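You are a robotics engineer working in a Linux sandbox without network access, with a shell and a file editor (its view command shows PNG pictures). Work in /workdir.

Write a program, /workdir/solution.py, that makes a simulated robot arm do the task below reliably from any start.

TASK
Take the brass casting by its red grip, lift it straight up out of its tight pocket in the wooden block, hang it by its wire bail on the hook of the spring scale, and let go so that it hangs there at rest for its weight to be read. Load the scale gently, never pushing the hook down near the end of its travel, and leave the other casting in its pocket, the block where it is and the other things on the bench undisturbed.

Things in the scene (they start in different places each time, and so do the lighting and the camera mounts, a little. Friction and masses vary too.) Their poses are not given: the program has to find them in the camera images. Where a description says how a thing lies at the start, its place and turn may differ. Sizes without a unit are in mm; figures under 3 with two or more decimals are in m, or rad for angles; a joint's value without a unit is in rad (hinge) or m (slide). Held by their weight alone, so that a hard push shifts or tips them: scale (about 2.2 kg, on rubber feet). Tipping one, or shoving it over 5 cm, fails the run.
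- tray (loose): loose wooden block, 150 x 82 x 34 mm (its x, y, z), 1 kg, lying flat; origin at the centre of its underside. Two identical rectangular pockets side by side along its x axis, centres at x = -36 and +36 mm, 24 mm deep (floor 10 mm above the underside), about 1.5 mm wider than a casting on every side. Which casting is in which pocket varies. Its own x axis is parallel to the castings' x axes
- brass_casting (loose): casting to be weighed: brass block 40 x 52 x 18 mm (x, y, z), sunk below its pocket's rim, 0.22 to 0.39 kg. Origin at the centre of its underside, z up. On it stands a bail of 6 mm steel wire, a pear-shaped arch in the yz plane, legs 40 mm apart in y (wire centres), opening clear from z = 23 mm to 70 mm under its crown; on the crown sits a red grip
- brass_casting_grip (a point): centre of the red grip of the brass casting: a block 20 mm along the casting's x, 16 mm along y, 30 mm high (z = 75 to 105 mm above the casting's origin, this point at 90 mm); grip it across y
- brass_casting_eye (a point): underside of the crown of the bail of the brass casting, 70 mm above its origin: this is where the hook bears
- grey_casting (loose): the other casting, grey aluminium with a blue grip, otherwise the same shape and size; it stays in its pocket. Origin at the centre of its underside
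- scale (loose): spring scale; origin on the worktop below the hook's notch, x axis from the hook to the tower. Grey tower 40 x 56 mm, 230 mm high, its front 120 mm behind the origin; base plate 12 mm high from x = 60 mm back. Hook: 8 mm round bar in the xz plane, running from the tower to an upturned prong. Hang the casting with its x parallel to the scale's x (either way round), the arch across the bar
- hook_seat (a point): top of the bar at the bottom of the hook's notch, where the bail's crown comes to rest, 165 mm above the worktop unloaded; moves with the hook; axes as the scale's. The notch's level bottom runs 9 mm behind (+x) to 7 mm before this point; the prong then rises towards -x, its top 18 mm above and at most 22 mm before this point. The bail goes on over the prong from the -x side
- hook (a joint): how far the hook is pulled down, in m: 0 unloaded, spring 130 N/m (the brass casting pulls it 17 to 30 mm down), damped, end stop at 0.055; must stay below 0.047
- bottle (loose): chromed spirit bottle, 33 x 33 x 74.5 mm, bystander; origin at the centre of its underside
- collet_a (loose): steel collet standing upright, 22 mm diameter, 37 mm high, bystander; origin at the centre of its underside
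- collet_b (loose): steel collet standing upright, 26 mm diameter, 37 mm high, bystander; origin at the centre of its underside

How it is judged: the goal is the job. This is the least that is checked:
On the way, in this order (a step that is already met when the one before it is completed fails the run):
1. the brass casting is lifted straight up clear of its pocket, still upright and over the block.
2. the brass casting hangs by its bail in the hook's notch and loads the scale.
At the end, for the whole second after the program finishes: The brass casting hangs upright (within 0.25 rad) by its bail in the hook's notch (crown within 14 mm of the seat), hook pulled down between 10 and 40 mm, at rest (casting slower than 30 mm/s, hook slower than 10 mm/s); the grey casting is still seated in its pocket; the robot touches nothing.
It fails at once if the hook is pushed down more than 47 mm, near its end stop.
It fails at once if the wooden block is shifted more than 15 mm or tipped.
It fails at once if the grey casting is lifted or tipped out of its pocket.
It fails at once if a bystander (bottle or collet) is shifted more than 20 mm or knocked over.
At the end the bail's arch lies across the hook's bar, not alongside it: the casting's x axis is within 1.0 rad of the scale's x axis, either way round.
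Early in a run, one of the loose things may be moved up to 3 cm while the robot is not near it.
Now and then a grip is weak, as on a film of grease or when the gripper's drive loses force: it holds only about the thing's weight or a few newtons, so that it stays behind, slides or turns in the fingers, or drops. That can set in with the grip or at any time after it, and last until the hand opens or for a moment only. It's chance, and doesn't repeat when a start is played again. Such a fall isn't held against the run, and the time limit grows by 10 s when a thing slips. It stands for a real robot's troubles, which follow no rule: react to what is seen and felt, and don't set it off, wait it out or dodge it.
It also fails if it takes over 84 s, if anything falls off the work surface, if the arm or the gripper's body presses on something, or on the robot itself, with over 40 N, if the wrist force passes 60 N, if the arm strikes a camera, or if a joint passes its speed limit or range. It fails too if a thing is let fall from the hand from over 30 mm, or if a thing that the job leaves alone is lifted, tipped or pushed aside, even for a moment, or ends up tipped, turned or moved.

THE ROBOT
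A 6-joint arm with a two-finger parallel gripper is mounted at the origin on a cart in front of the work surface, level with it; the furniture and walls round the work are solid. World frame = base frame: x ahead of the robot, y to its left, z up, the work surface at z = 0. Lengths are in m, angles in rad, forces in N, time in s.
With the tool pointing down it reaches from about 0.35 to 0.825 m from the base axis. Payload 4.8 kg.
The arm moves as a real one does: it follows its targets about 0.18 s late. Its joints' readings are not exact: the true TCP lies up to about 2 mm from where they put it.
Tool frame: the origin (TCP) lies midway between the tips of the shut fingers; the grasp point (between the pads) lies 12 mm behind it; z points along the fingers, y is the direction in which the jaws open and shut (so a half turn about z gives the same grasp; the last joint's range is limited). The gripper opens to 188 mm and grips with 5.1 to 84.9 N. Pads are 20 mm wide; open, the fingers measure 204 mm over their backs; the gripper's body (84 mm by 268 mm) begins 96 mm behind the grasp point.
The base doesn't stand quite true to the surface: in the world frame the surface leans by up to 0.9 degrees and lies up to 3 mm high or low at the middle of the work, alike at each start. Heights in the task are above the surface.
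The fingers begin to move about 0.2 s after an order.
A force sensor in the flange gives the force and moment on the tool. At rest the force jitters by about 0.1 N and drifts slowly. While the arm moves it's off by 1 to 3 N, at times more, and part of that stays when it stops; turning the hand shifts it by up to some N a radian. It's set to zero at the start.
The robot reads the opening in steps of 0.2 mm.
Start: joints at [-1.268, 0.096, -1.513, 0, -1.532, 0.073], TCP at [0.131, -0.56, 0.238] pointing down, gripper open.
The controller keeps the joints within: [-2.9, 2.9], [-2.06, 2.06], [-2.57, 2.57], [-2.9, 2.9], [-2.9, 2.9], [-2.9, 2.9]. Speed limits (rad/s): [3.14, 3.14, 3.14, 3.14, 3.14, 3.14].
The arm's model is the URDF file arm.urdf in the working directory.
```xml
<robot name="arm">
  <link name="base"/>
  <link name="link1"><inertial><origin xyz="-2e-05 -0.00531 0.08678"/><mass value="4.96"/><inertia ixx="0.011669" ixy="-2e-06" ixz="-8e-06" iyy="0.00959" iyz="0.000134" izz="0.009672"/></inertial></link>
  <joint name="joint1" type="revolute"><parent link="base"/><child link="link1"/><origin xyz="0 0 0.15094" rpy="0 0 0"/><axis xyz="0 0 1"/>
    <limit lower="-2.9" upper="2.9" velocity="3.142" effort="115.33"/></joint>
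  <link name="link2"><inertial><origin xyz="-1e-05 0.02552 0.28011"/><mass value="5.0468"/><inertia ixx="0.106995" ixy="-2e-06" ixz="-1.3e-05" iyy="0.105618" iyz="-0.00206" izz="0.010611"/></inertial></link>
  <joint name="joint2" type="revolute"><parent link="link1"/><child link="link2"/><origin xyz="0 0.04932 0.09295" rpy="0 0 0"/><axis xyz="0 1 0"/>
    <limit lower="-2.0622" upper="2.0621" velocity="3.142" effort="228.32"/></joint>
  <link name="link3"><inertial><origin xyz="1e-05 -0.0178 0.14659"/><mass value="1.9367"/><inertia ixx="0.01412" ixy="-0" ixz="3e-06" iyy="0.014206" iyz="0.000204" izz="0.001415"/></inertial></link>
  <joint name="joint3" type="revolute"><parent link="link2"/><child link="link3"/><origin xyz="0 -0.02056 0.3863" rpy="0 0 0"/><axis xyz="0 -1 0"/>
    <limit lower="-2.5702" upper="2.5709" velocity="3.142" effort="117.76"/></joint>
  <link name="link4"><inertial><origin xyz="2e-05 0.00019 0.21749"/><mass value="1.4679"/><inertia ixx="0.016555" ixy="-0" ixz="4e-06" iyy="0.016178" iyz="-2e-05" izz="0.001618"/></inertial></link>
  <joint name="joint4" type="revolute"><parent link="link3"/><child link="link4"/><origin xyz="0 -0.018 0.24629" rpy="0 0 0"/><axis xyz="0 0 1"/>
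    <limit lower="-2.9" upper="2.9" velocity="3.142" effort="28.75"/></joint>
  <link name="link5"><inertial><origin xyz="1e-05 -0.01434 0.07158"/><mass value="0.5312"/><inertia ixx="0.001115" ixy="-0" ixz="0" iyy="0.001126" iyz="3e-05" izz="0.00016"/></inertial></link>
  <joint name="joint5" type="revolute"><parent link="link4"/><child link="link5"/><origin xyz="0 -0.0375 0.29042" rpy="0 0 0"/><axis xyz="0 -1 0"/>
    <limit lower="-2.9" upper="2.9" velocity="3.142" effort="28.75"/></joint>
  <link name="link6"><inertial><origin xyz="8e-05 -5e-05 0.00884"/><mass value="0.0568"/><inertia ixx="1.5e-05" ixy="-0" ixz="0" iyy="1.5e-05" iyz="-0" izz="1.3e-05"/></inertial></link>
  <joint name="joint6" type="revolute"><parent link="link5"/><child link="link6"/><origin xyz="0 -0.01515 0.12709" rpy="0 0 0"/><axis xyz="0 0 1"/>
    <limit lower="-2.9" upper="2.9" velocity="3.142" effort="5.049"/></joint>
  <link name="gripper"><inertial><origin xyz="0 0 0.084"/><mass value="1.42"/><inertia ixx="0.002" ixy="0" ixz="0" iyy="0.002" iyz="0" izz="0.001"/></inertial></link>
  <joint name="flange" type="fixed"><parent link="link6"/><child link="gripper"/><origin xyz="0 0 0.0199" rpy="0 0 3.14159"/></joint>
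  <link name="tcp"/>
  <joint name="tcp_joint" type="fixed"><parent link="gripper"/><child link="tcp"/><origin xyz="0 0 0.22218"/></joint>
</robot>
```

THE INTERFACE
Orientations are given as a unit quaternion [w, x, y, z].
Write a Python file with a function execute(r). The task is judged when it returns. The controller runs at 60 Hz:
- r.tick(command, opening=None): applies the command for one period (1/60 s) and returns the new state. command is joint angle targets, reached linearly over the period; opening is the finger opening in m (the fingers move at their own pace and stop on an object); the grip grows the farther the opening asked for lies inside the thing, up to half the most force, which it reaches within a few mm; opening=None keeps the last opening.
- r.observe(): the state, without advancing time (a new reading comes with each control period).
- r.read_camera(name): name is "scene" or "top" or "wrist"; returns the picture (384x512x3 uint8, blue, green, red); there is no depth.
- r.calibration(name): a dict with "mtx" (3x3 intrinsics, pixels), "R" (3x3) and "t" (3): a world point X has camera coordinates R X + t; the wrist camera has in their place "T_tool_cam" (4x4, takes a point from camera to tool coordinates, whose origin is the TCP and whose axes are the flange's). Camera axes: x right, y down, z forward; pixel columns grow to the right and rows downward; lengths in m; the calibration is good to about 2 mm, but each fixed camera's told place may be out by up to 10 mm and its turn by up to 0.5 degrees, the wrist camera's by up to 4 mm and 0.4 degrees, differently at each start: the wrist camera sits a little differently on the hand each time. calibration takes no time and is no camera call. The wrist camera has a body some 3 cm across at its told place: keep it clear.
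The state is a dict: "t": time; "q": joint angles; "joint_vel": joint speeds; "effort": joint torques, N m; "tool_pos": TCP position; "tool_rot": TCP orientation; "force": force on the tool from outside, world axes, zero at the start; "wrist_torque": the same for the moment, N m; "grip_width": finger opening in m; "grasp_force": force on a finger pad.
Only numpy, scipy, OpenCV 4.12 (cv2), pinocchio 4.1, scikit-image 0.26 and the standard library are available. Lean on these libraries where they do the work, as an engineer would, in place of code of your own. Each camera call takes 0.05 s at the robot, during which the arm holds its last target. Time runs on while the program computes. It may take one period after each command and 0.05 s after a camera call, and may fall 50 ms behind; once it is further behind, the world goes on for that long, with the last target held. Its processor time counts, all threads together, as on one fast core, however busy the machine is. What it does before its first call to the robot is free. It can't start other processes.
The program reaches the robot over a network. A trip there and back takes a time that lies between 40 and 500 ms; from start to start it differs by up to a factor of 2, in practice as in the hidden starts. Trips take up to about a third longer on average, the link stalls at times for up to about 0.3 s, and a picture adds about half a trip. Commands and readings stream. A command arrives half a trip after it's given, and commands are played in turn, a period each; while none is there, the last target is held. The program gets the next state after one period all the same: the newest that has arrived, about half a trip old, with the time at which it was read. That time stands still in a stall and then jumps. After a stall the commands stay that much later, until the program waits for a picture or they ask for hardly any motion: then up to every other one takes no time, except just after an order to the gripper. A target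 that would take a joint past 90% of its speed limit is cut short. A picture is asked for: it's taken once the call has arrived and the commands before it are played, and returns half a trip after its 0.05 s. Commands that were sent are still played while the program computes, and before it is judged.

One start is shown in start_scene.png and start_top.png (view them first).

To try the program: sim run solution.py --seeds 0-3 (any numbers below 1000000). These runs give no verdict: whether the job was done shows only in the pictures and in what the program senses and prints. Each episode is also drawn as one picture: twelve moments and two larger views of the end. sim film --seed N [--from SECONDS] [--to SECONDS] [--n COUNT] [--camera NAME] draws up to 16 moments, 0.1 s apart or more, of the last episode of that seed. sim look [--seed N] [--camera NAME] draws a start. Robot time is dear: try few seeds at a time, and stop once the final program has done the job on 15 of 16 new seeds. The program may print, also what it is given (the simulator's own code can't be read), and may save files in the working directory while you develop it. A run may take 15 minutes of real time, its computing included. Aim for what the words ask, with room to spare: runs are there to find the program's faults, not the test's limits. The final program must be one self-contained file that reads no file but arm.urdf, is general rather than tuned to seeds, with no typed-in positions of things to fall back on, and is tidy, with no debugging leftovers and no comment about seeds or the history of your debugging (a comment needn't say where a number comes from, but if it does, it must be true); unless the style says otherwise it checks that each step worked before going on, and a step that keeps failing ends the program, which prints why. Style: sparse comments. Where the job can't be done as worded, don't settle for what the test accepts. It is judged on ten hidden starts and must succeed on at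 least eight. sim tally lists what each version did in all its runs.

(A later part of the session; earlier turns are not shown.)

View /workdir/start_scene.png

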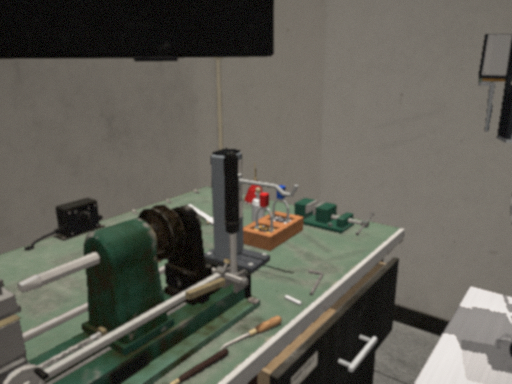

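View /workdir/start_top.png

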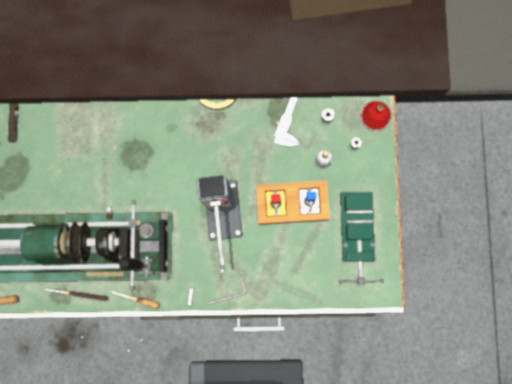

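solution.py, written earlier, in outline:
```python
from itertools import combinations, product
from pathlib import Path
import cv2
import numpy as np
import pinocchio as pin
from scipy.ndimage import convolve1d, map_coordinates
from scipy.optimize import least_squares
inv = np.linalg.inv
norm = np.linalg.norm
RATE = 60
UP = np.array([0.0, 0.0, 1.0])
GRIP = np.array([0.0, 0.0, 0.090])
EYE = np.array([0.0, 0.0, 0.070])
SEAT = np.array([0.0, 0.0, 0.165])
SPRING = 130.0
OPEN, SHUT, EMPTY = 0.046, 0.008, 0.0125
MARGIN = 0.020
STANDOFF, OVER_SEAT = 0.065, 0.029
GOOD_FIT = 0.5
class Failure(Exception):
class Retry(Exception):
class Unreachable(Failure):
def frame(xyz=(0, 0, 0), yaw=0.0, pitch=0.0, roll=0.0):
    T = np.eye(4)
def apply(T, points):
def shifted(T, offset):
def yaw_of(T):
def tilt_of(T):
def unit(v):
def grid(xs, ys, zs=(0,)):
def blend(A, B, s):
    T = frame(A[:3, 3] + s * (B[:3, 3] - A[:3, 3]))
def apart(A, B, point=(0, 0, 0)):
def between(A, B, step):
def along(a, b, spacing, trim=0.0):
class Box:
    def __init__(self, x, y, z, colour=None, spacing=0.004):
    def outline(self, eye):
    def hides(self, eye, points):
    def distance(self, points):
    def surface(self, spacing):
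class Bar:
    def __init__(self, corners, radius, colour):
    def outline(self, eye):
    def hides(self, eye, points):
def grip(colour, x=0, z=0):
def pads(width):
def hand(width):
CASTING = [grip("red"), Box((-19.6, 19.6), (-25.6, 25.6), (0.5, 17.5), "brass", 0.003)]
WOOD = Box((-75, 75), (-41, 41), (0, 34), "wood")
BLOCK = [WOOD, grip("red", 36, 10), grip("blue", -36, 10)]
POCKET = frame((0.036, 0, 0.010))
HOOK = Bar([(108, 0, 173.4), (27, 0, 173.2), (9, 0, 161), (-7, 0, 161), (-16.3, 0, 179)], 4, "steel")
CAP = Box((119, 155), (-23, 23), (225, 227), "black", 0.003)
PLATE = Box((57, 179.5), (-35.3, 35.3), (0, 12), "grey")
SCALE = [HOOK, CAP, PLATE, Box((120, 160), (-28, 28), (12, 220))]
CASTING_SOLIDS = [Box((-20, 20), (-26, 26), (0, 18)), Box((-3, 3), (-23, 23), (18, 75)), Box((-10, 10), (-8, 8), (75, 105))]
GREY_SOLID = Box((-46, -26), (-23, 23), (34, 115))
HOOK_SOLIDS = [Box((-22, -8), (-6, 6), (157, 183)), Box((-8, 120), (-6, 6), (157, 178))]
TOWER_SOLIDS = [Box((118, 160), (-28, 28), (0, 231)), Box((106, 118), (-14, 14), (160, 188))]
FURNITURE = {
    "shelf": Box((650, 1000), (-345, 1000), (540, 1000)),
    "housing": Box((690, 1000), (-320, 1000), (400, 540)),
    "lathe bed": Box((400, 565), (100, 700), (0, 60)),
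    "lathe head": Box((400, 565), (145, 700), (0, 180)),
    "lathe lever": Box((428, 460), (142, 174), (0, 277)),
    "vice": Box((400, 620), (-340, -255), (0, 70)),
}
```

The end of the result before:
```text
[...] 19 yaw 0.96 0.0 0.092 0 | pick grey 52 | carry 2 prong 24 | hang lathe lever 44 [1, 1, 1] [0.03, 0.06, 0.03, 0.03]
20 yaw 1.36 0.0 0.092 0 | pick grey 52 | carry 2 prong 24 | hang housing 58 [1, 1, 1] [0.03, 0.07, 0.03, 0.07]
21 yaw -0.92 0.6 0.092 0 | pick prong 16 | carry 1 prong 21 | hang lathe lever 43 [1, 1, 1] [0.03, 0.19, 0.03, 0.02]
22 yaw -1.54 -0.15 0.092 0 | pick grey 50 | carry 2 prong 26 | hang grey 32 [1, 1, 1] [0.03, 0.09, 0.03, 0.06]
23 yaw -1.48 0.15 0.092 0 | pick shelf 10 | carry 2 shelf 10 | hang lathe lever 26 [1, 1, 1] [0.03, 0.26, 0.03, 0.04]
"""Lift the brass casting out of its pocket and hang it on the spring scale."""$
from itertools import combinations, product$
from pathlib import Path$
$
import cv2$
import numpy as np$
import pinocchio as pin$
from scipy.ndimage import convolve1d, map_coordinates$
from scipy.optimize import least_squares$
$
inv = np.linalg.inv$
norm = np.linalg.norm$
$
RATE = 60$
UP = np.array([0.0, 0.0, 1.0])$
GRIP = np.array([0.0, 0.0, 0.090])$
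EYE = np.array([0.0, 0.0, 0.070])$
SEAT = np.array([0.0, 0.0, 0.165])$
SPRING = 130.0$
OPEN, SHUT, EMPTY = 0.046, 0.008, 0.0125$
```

```bash
cd /workdir; mkdir -p dev/logs; cat > dev/tail.py <<'E'


_execute = execute
def execute(r):
    import pickle, time, traceback, glob
    log = dict(s=[], p=[], say=[])
    class P:
        observe = staticmethod(r.observe); calibration = staticmethod(r.calibration)
        def tick(self, q, o=None):
            s = r.tick(q, o); log['s'].append((s, np.array(q), o)); return s
        def read_camera(self, n):
            im = r.read_camera(n); log['p'].append((n, im, r.observe())); return im
    _fit = globals()['fit']
    def fit(pics, parts, *a, **k):
        res = _fit(pics, parts, *a, **k)
        log['say'].append((len(log['p']) - 1, [q.colour for q in parts], res, pics[-1].pose)); return res
    globals()['fit'] = fit
    #HOOKS
    try: _execute(P())
    except Exception: print(traceback.format_exc())
    log['cal'] = {n: r.calibration(n) for n in ('top', 'wrist')}
    name = 'dev/logs/%d.pkl' % (abs(hash(float(log['cal']['top']['t'][0]))) % 100000)
    pickle.dump(log, open(name, 'wb')); print(name)
E
cat > dev/show.py <<'E'
import sys,pickle;sys.path.insert(0,'.')
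from solution import *
np.set_printoptions(precision=1,suppress=True,linewidth=190)
L=pickle.load(open(f'dev/logs/{sys.argv[1]}.pkl','rb'));K=L['cal']['wrist']['mtx']
ims=[cv2.resize(p[1],None,fx=1.25,fy=1.25) for p in L['p']]
best={}
for i,cols,(T,sh),cam in L['say']:
    print(i,cols,apply(T,SEAT if cols[0]=='steel' else GRIP if cols[0]=='red' else [.036,0,.1] if cols[0]=='wood' else [0,0,0])*1e3,'ypr',pin.rpy.matrixToRpy(T[:3,:3])[::-1]*1e3,round(sh,2))
    if sh>=best.get((i,tuple(cols)),(0,))[0]:best[i,tuple(cols)]=(sh,T,cam)
for (i,cols),(sh,T,cam) in best.items():
    parts={'steel':SCALE,'red':CASTING[:len(cols)],'wood':BLOCK}.get(cols[0])
    if not parts:continue
    p=Picture(L['p'][i][1],K,cam)
    for c,pts,_ in p.outlines(parts,T):
        for u in p.project(apply(T,pts)):ims[i][int((u[1]+.5)*1.25),int((u[0]+.5)*1.25)]=(255,0,255)
for im,p in zip(ims,L['p']):cv2.putText(im,'%.1f'%p[2]['t'],(5,20),0,.6,(0,255,255),2)
sel=[int(a) for a in sys.argv[2:]] or range(1,min(len(ims),10))
ims=[ims[i][:410] for i in sel];ims+=[0*ims[0]]*(-len(ims)%3)
cv2.imwrite('m.png',np.vstack([np.hstack(ims[k:k+3]) for k in range(0,len(ims),3)]))
E
cat > dev/tr.py <<'E'
import sys,pickle,numpy as np
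np.set_printoptions(precision=2,suppress=True,linewidth=190)
L=pickle.load(open(f'dev/logs/{sys.argv[1]}.pkl','rb'));a,b,dt=map(float,sys.argv[2:5]);last=-9
for s,q,o in L['s']:
    if a<=s['t']<=b and s['t']>=last+dt:last=s['t'];print('%.2f'%last,s['tool_pos']*1e3,s['force'],s['wrist_torque'],'%.1f %.1f'%(s['grip_width']*1e3,s['grasp_force']),o or '')
E
cat solution.py dev/tail.py > dev/rec.py; sim run dev/rec.py --seeds 0
```

```text
seed 0: ran (39.93 s, 1.23 s of it while the program computed)
  peaks (forces smoothed over 0.04 s; joint_speed as a share of its limit): {'wrist_N': 7.43, 'joint_speed': 0.41}
  printed:
      7.9 s  something has been moved
     18.2 s  lifted, 4.0 N, 1.0 mm off in the fingers
     20.5 s  at the hook, 0.6 mm off in the fingers
     33.0 s  the hook carries 2.76 4.56 N, 0.6 mm off
     35.8 s  [  2.8   0.1 -24.6] 0.032 0.83
     36.3 s  [  3.    0.1 -22.5] 0.033 0.90
     36.8 s  [  3.1   0.  -21.6] 0.034 0.90
     37.4 s  [  3.2   0.  -21.1] 0.034 0.89
     37.9 s  [  3.2   0.  -20.9] 0.034 0.89
     38.3 s  [  3.2   0.  -20.9] 0.034 0.89
    dev/logs/43776.pkl
seed 0 drawn, picture: /workdir/pics/film_4_0.png
1 run
```

```bash
cd /workdir; python3 dev/show.py 43776; python3 dev/tr.py 43776 10 36 0.25
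```

View /workdir/m.png

View /workdir/pics/film_4_0.png

```text
1 ['pad', 'pad'] [-3.6  0.7 -1.2] ypr [-0.9 -0.3  2.6] 1.0
1 ['wood', 'red', 'blue'] [ 410.5 -145.8  103.2] ypr [-2789.2     0.2   -10. ] 1.0
1 ['wood', 'red', 'blue'] [ 410.5 -145.8  103.2] ypr [-2789.      0.2   -10. ] 1.0
1 ['steel', 'black', 'grey', None] [436.5  -2.1 169.6] ypr [357.9   1.6  11.3] 0.93
1 ['steel', 'black', 'grey', None] [436.4  -2.2 169.9] ypr [357.9   2.2  11.5] 0.95
2 ['steel', 'black', 'grey', None] [432.4  -1.9 169.6] ypr [343.5   1.8  11.3] 0.12
2 ['steel', 'black', 'grey', None] [439.3 -19.1 169.5] ypr [359.7   1.8  11.5] 0.92
2 ['wood', 'red', 'blue'] [ 410.3 -145.6  103.6] ypr [-2788.     -1.7   -11.6] 1.0
2 ['wood', 'red', 'blue'] [ 410.3 -145.6  103.6] ypr [-2788.     -1.7   -11.6] 1.0
2 ['red'] [ 410.5 -145.6  103.6] ypr [-2788.     -1.7   -11.6] 0.98
3 ['steel', 'black', 'grey', None] [439.4 -19.2 169.4] ypr [357.9   2.1  11.7] 0.99
3 ['steel', 'black', 'grey', None] [439.4 -19.2 169.4] ypr [357.9   2.1  11.7] 0.99
3 ['wood', 'red', 'blue'] [ 410.5 -145.9  104. ] ypr [-2788.5    -2.4   -12.6] 1.0
3 ['wood', 'red', 'blue'] [ 410.5 -145.9  104. ] ypr [-2788.5    -2.4   -12.6] 1.0
3 ['red'] [ 410.7 -146.   104. ] ypr [-2788.5    -2.4   -12.6] 1.0
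4 ['steel', 'black', 'grey', None] [439.8 -19.2 169.3] ypr [358.8   2.2  11.6] 0.95
4 ['steel', 'black', 'grey', None] [439.8 -19.2 169.3] ypr [358.6   2.2  11.6] 0.96
4 ['wood', 'red', 'blue'] [ 411.  -145.8  103.7] ypr [-2787.4    -3.8   -13.7] 0.98
4 ['wood', 'red', 'blue'] [ 411.  -145.8  103.7] ypr [-2787.3    -3.8   -13.7] 0.98
4 ['red'] [ 411.2 -145.7  103.7] ypr [-2787.4    -3.8   -13.7] 1.0
5 ['red', 'brass'] [ 411.5 -145.5  164.6] ypr [355.3   7.5  14.1] 0.76
6 ['red', 'brass'] [378.8 -41.8 220.1] ypr [361.7   6.6   1. ] 0.82
6 ['steel', 'black', 'grey', None] [439.3 -19.5 169.7] ypr [359.6   2.9  11.8] 0.85
6 ['steel', 'black', 'grey', None] [439.3 -19.5 169.7] ypr [359.6   2.9  11.8] 0.85
7 ['red', 'brass'] [441.6 -18.9 176.5] ypr [362.4  -1.8  -1. ] 0.77
8 ['red', 'brass'] [442.3 -18.1 165.1] ypr [355.6  31.2   7.6] 0.83
9 ['red', 'brass'] [442.6 -18.1 167.2] ypr [352.5  32.6   6.3] 0.9
10 ['red', 'brass'] [442.7 -18.1 168.1] ypr [353.2  33.    6.5] 0.9
11 ['red', 'brass'] [442.8 -18.  168.6] ypr [353.5  33.2   6.4] 0.89
12 ['red', 'brass'] [442.8 -18.  168.8] ypr [353.8  33.4   6.5] 0.89
13 ['red', 'brass'] [442.8 -18.  168.8] ypr [353.6  33.2   6.2] 0.89
10.48 [ 412.08 -144.85  200.  ] [-9.37 -7.44 -1.07] [-0.32  0.49  0.08] 46.1 0.0 
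10.73 [ 412.08 -144.85  200.  ] [-9.61 -7.48 -1.47] [-0.32  0.49  0.09] 46.1 0.0 
10.99 [ 412.01 -145.07  200.01] [-9.68 -7.16 -1.22] [-0.32  0.49  0.08] 46.1 0.0 
11.25 [ 412.   -145.06  200.01] [-9.56 -7.51 -1.26] [-0.32  0.49  0.09] 46.1 0.0 
11.51 [ 413.53 -145.98  180.37] [-9.39 -7.23 -1.23] [-0.29  0.48  0.08] 46.1 0.0 
11.77 [ 412.34 -146.5   140.39] [-9.75 -7.62 -2.04] [-0.3   0.5   0.09] 46.1 0.0 
12.02 [ 412.57 -146.03  130.27] [-9.38 -7.57 -1.56] [-0.33  0.48  0.08] 46.1 0.0 
12.62 [ 412.47 -145.68  129.2 ] [-9.49 -7.29 -1.05] [-0.31  0.49  0.09] 46.1 0.0 
12.88 [ 412.46 -145.66  129.18] [-9.46 -7.17 -0.98] [-0.31  0.49  0.08] 46.1 0.0 
13.13 [ 412.45 -145.66  129.17] [-9.65 -7.11 -0.83] [-0.31  0.49  0.09] 46.1 0.0 
13.38 [ 412.46 -145.66  129.17] [-9.42 -7.16 -1.24] [-0.31  0.49  0.09] 46.1 0.0 
13.63 [ 412.72 -145.77  128.76] [-9.38 -7.49 -0.76] [-0.32  0.46  0.08] 46.1 0.0 
13.89 [ 412.71 -145.68  119.43] [-9.66 -6.84 -1.07] [-0.29  0.49  0.09] 46.1 0.0 
14.14 [ 412.64 -145.73  107.2 ] [-9.54 -6.97 -1.39] [-0.31  0.49  0.08] 46.1 0.0 
14.39 [ 412.41 -145.66   96.28] [-9.64 -7.5  -1.33] [-0.33  0.5   0.08] 46.1 0.0 
14.64 [ 412.67 -145.44   94.02] [-9.75 -7.85 -1.37] [-0.33  0.5   0.08] 46.1 0.0 
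14.89 [ 412.78 -145.07   93.86] [-9.7  -7.5  -0.84] [-0.32  0.48  0.09] 46.1 0.0 0.008
15.14 [ 412.77 -145.     93.82] [-9.73 -7.37 -1.34] [-0.33  0.5   0.09] 46.1 0.0 0.008
15.39 [ 412.78 -145.03   93.8 ] [-9.72 -7.73 -1.48] [-0.41  0.48  0.08] 15.7 42.4 0.008
15.65 [ 412.78 -145.04   93.79] [-9.42 -8.16 -1.69] [-0.4   0.47  0.07] 15.7 42.4 
15.91 [ 412.78 -145.04   93.79] [-9.68 -7.66 -1.71] [-0.4   0.47  0.07] 15.7 42.4 
16.17 [ 412.09 -144.73   93.8 ] [-8.61 -7.93 -1.47] [-0.44  0.21  0.06] 15.7 42.4 
16.49 [ 411.23 -144.57  111.  ] [-8.84 -8.33 -5.21] [-0.73  0.38  0.05] 15.7 42.5 
16.75 [ 412.47 -143.99  126.18] [-9.87 -6.8  -4.9 ] [-0.34  0.58  0.1 ] 15.7 42.4 
17.01 [ 412.73 -144.67  140.51] [-9.45 -7.88 -4.48] [-0.38  0.6   0.08] 15.7 42.4 
17.27 [ 412.94 -144.94  152.27] [-9.61 -7.45 -4.6 ] [-0.37  0.59  0.09] 15.7 42.4 
17.92 [ 412.75 -144.94  153.77] [-9.91 -7.64 -4.95] [-0.38  0.6   0.09] 15.7 42.4 
18.18 [ 412.76 -144.95  153.79] [-9.54 -7.57 -5.18] [-0.37  0.6   0.1 ] 15.7 42.4 
18.43 [ 412.76 -144.95  153.8 ] [-9.75 -7.6  -4.83] [-0.38  0.6   0.09] 15.7 42.4 
18.68 [ 412.77 -144.95  153.89] [-9.96 -7.49 -5.11] [-0.38  0.6   0.08] 15.7 42.4 
18.93 [ 410.67 -138.2   162.94] [-9.32 -9.69 -4.87] [-0.74  0.59  0.02] 15.7 42.4 
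19.19 [ 400.71 -102.74  178.63] [-10.34  -7.27  -4.45] [-0.37  0.62  0.08] 15.7 42.4 
19.46 [390.09 -66.64 197.1 ] [-9.7  -7.05 -4.58] [-0.31  0.59  0.09] 15.7 42.4 
19.72 [382.3  -43.44 208.22] [-10.12  -7.07  -4.  ] [-0.26  0.64  0.09] 15.7 42.4 
19.98 [380.29 -41.37 208.81] [-9.58 -7.75 -4.64] [-0.34  0.62  0.08] 15.7 42.4 
20.46 [380.1  -41.39 208.73] [-9.41 -7.37 -4.53] [-0.33  0.61  0.08] 15.7 42.4 
20.71 [380.09 -41.39 208.73] [-9.4  -7.13 -4.66] [-0.34  0.61  0.08] 15.7 42.4 
20.97 [380.09 -41.38 208.73] [-9.42 -7.41 -4.64] [-0.34  0.6   0.08] 15.7 42.4 
21.23 [380.63 -40.74 208.33] [-9.63 -7.75 -3.47] [-0.35  0.68  0.08] 15.7 42.4 
21.48 [391.46 -36.9  206.39] [-9.98 -7.37 -4.49] [-0.35  0.63  0.09] 15.7 42.4 
21.73 [404.55 -32.51 207.13] [-9.65 -7.04 -4.73] [-0.34  0.63  0.09] 15.7 42.4 
21.99 [416.91 -27.97 207.32] [-9.89 -7.5  -4.35] [-0.34  0.65  0.08] 15.7 42.4 
22.32 [431.46 -22.55 207.36] [-9.64 -6.96 -4.3 ] [-0.35  0.63  0.08] 15.7 42.4 
22.57 [439.36 -19.54 207.27] [-10.01  -7.27  -4.51] [-0.36  0.64  0.08] 15.7 42.4 
22.83 [441.39 -18.78 207.3 ] [-9.46 -7.13 -4.5 ] [-0.34  0.63  0.08] 15.7 42.4 
23.08 [441.58 -18.72 207.31] [-9.76 -7.29 -4.81] [-0.34  0.63  0.09] 15.7 42.4 
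23.33 [441.6  -18.71 207.3 ] [-9.75 -7.28 -4.69] [-0.35  0.63  0.08] 15.7 42.4 
23.58 [441.63 -18.71 207.3 ] [-9.54 -7.32 -4.92] [-0.35  0.64  0.08] 15.7 42.4 
23.86 [444.04 -18.73 206.48] [-9.17 -7.46 -3.98] [-0.35  0.55  0.07] 15.7 42.4 
24.28 [441.9  -18.82 191.71] [-9.17 -7.16 -4.26] [-0.34  0.63  0.08] 15.7 42.4 
24.53 [441.76 -18.87 187.63] [-9.9  -7.52 -3.9 ] [-0.34  0.63  0.08] 15.7 42.4 
24.79 [441.92 -18.9  182.  ] [-9.72 -7.23 -3.83] [-0.28  0.53  0.09] 15.7 42.4 
25.04 [442.19 -18.92 174.79] [-8.4  -7.26 -3.44] [-0.21  0.32  0.08] 15.7 42.4 
25.29 [442.29 -18.95 167.6 ] [-7.72 -6.54 -2.18] [-0.11  0.13  0.08] 15.7 42.4 
25.55 [443.33 -18.87 164.9 ] [-7.91 -7.1  -2.15] [-0.16  0.13  0.08] 15.7 42.4 
25.80 [443.32 -18.79 164.64] [-8.08 -7.03 -2.05] [-0.2   0.13  0.08] 15.7 42.4 
26.05 [442.96 -18.65 164.65] [-5.85 -6.68 -1.75] [-0.15 -0.33  0.06] 15.7 42.4 
26.30 [442.67 -18.56 164.68] [-4.28 -6.49 -2.45] [-0.11 -0.7   0.06] 15.7 42.4 
26.55 [442.65 -18.56 164.68] [-4.34 -6.94 -2.49] [-0.11 -0.7   0.06] 15.7 42.4 
26.82 [442.65 -18.56 164.68] [-4.18 -6.74 -2.14] [-0.11 -0.71  0.05] 15.7 42.4 
27.13 [442.65 -18.56 164.68] [-4.4  -6.84 -2.21] [-0.1  -0.71  0.06] 15.7 42.4 
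27.38 [442.65 -18.56 164.68] [-4.57 -6.57 -2.13] [-0.11 -0.71  0.05] 15.7 42.4 
27.66 [442.65 -18.56 164.68] [-4.26 -6.58 -2.13] [-0.12 -0.7   0.05] 15.7 42.4 
28.38 [442.65 -18.56 164.68] [-4.41 -6.76 -2.2 ] [-0.11 -0.71  0.05] 15.7 42.4 
28.68 [442.65 -18.56 164.68] [-4.34 -6.67 -2.09] [-0.11 -0.71  0.06] 15.7 42.4 
28.97 [442.65 -18.56 164.68] [-4.17 -6.66 -2.19] [-0.11 -0.71  0.06] 15.7 42.4 
29.22 [442.65 -18.56 164.67] [-4.07 -6.7  -2.31] [-0.1  -0.71  0.05] 15.7 42.4 
29.47 [442.18 -18.37 161.46] [-2.28 -5.86 -1.62] [ 0.   -1.2   0.04] 15.7 42.4 
29.73 [442.19 -18.34 156.55] [-2.42 -5.7  -1.29] [ 0.03 -1.18  0.03] 15.7 42.4 
29.98 [442.18 -18.31 151.77] [-2.64 -5.3  -0.54] [ 0.06 -1.16  0.06] 15.7 42.4 
30.33 [442.18 -18.29 149.3 ] [-2.88 -5.78  0.05] [ 0.07 -1.15  0.05] 15.7 42.4 
30.60 [442.18 -18.29 149.25] [-2.46 -6.03  0.06] [ 0.06 -1.15  0.05] 15.7 42.4 
30.86 [442.19 -18.3  149.25] [-2.59 -5.78 -0.17] [ 0.07 -1.15  0.06] 15.7 42.4 
31.12 [442.18 -18.29 149.25] [-2.59 -5.87  0.04] [ 0.06 -1.15  0.06] 15.7 42.4 
31.38 [442.18 -18.3  149.25] [-2.5  -5.6  -0.01] [ 0.08 -1.15  0.06] 15.7 42.4 
31.63 [442.18 -18.3  149.25] [-2.45 -5.92 -0.22] [ 0.07 -1.14  0.06] 15.7 42.4 
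31.99 [442.18 -18.3  149.25] [-2.35 -6.   -0.11] [ 0.07 -1.15  0.05] 15.7 42.4 
32.24 [442.18 -18.29 149.25] [-2.5  -5.72 -0.25] [ 0.07 -1.15  0.05] 15.7 42.4 
32.50 [442.18 -18.29 149.25] [-2.66 -5.52  0.  ] [ 0.07 -1.15  0.05] 15.7 42.4 
32.75 [442.18 -18.29 149.25] [-2.36 -5.91 -0.04] [ 0.07 -1.15  0.04] 15.7 42.4 
33.01 [442.18 -18.3  149.25] [-2.84 -5.86 -0.2 ] [ 0.06 -1.15  0.05] 15.7 42.4 
33.26 [442.18 -18.29 149.25] [-2.53 -5.86 -0.11] [ 0.07 -1.15  0.05] 15.7 42.4 0.046
33.52 [442.12 -18.3  149.24] [-0.3  -5.12 -0.48] [-0.02 -0.68  0.06] 16.2 1.5 0.046
33.77 [438.48 -18.75 147.17] [-9.03 -7.32 -0.9 ] [-0.31  0.46  0.08] 45.6 0.0 
34.03 [440.21 -18.76 147.34] [-10.1   -7.5   -1.26] [-0.31  0.51  0.08] 46.1 0.0 
34.32 [440.61 -18.77 147.42] [-9.71 -7.54 -1.45] [-0.31  0.51  0.08] 46.1 0.0 
34.57 [439.85 -18.64 155.04] [-10.28  -7.25  -1.34] [-0.3   0.52  0.08] 46.1 0.0 
34.82 [441.11 -18.47 172.54] [-9.65 -7.1  -1.19] [-0.31  0.5   0.09] 46.1 0.0 
35.07 [441.42 -18.64 187.7 ] [-9.52 -7.64 -1.61] [-0.33  0.5   0.09] 46.1 0.0 
35.32 [441.25 -18.77 192.39] [-9.78 -7.42 -1.69] [-0.31  0.52  0.08] 46.1 0.0 
35.83 [441.28 -18.68 192.81] [-10.04  -7.32  -1.78] [-0.32  0.52  0.09] 46.1 0.0
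```

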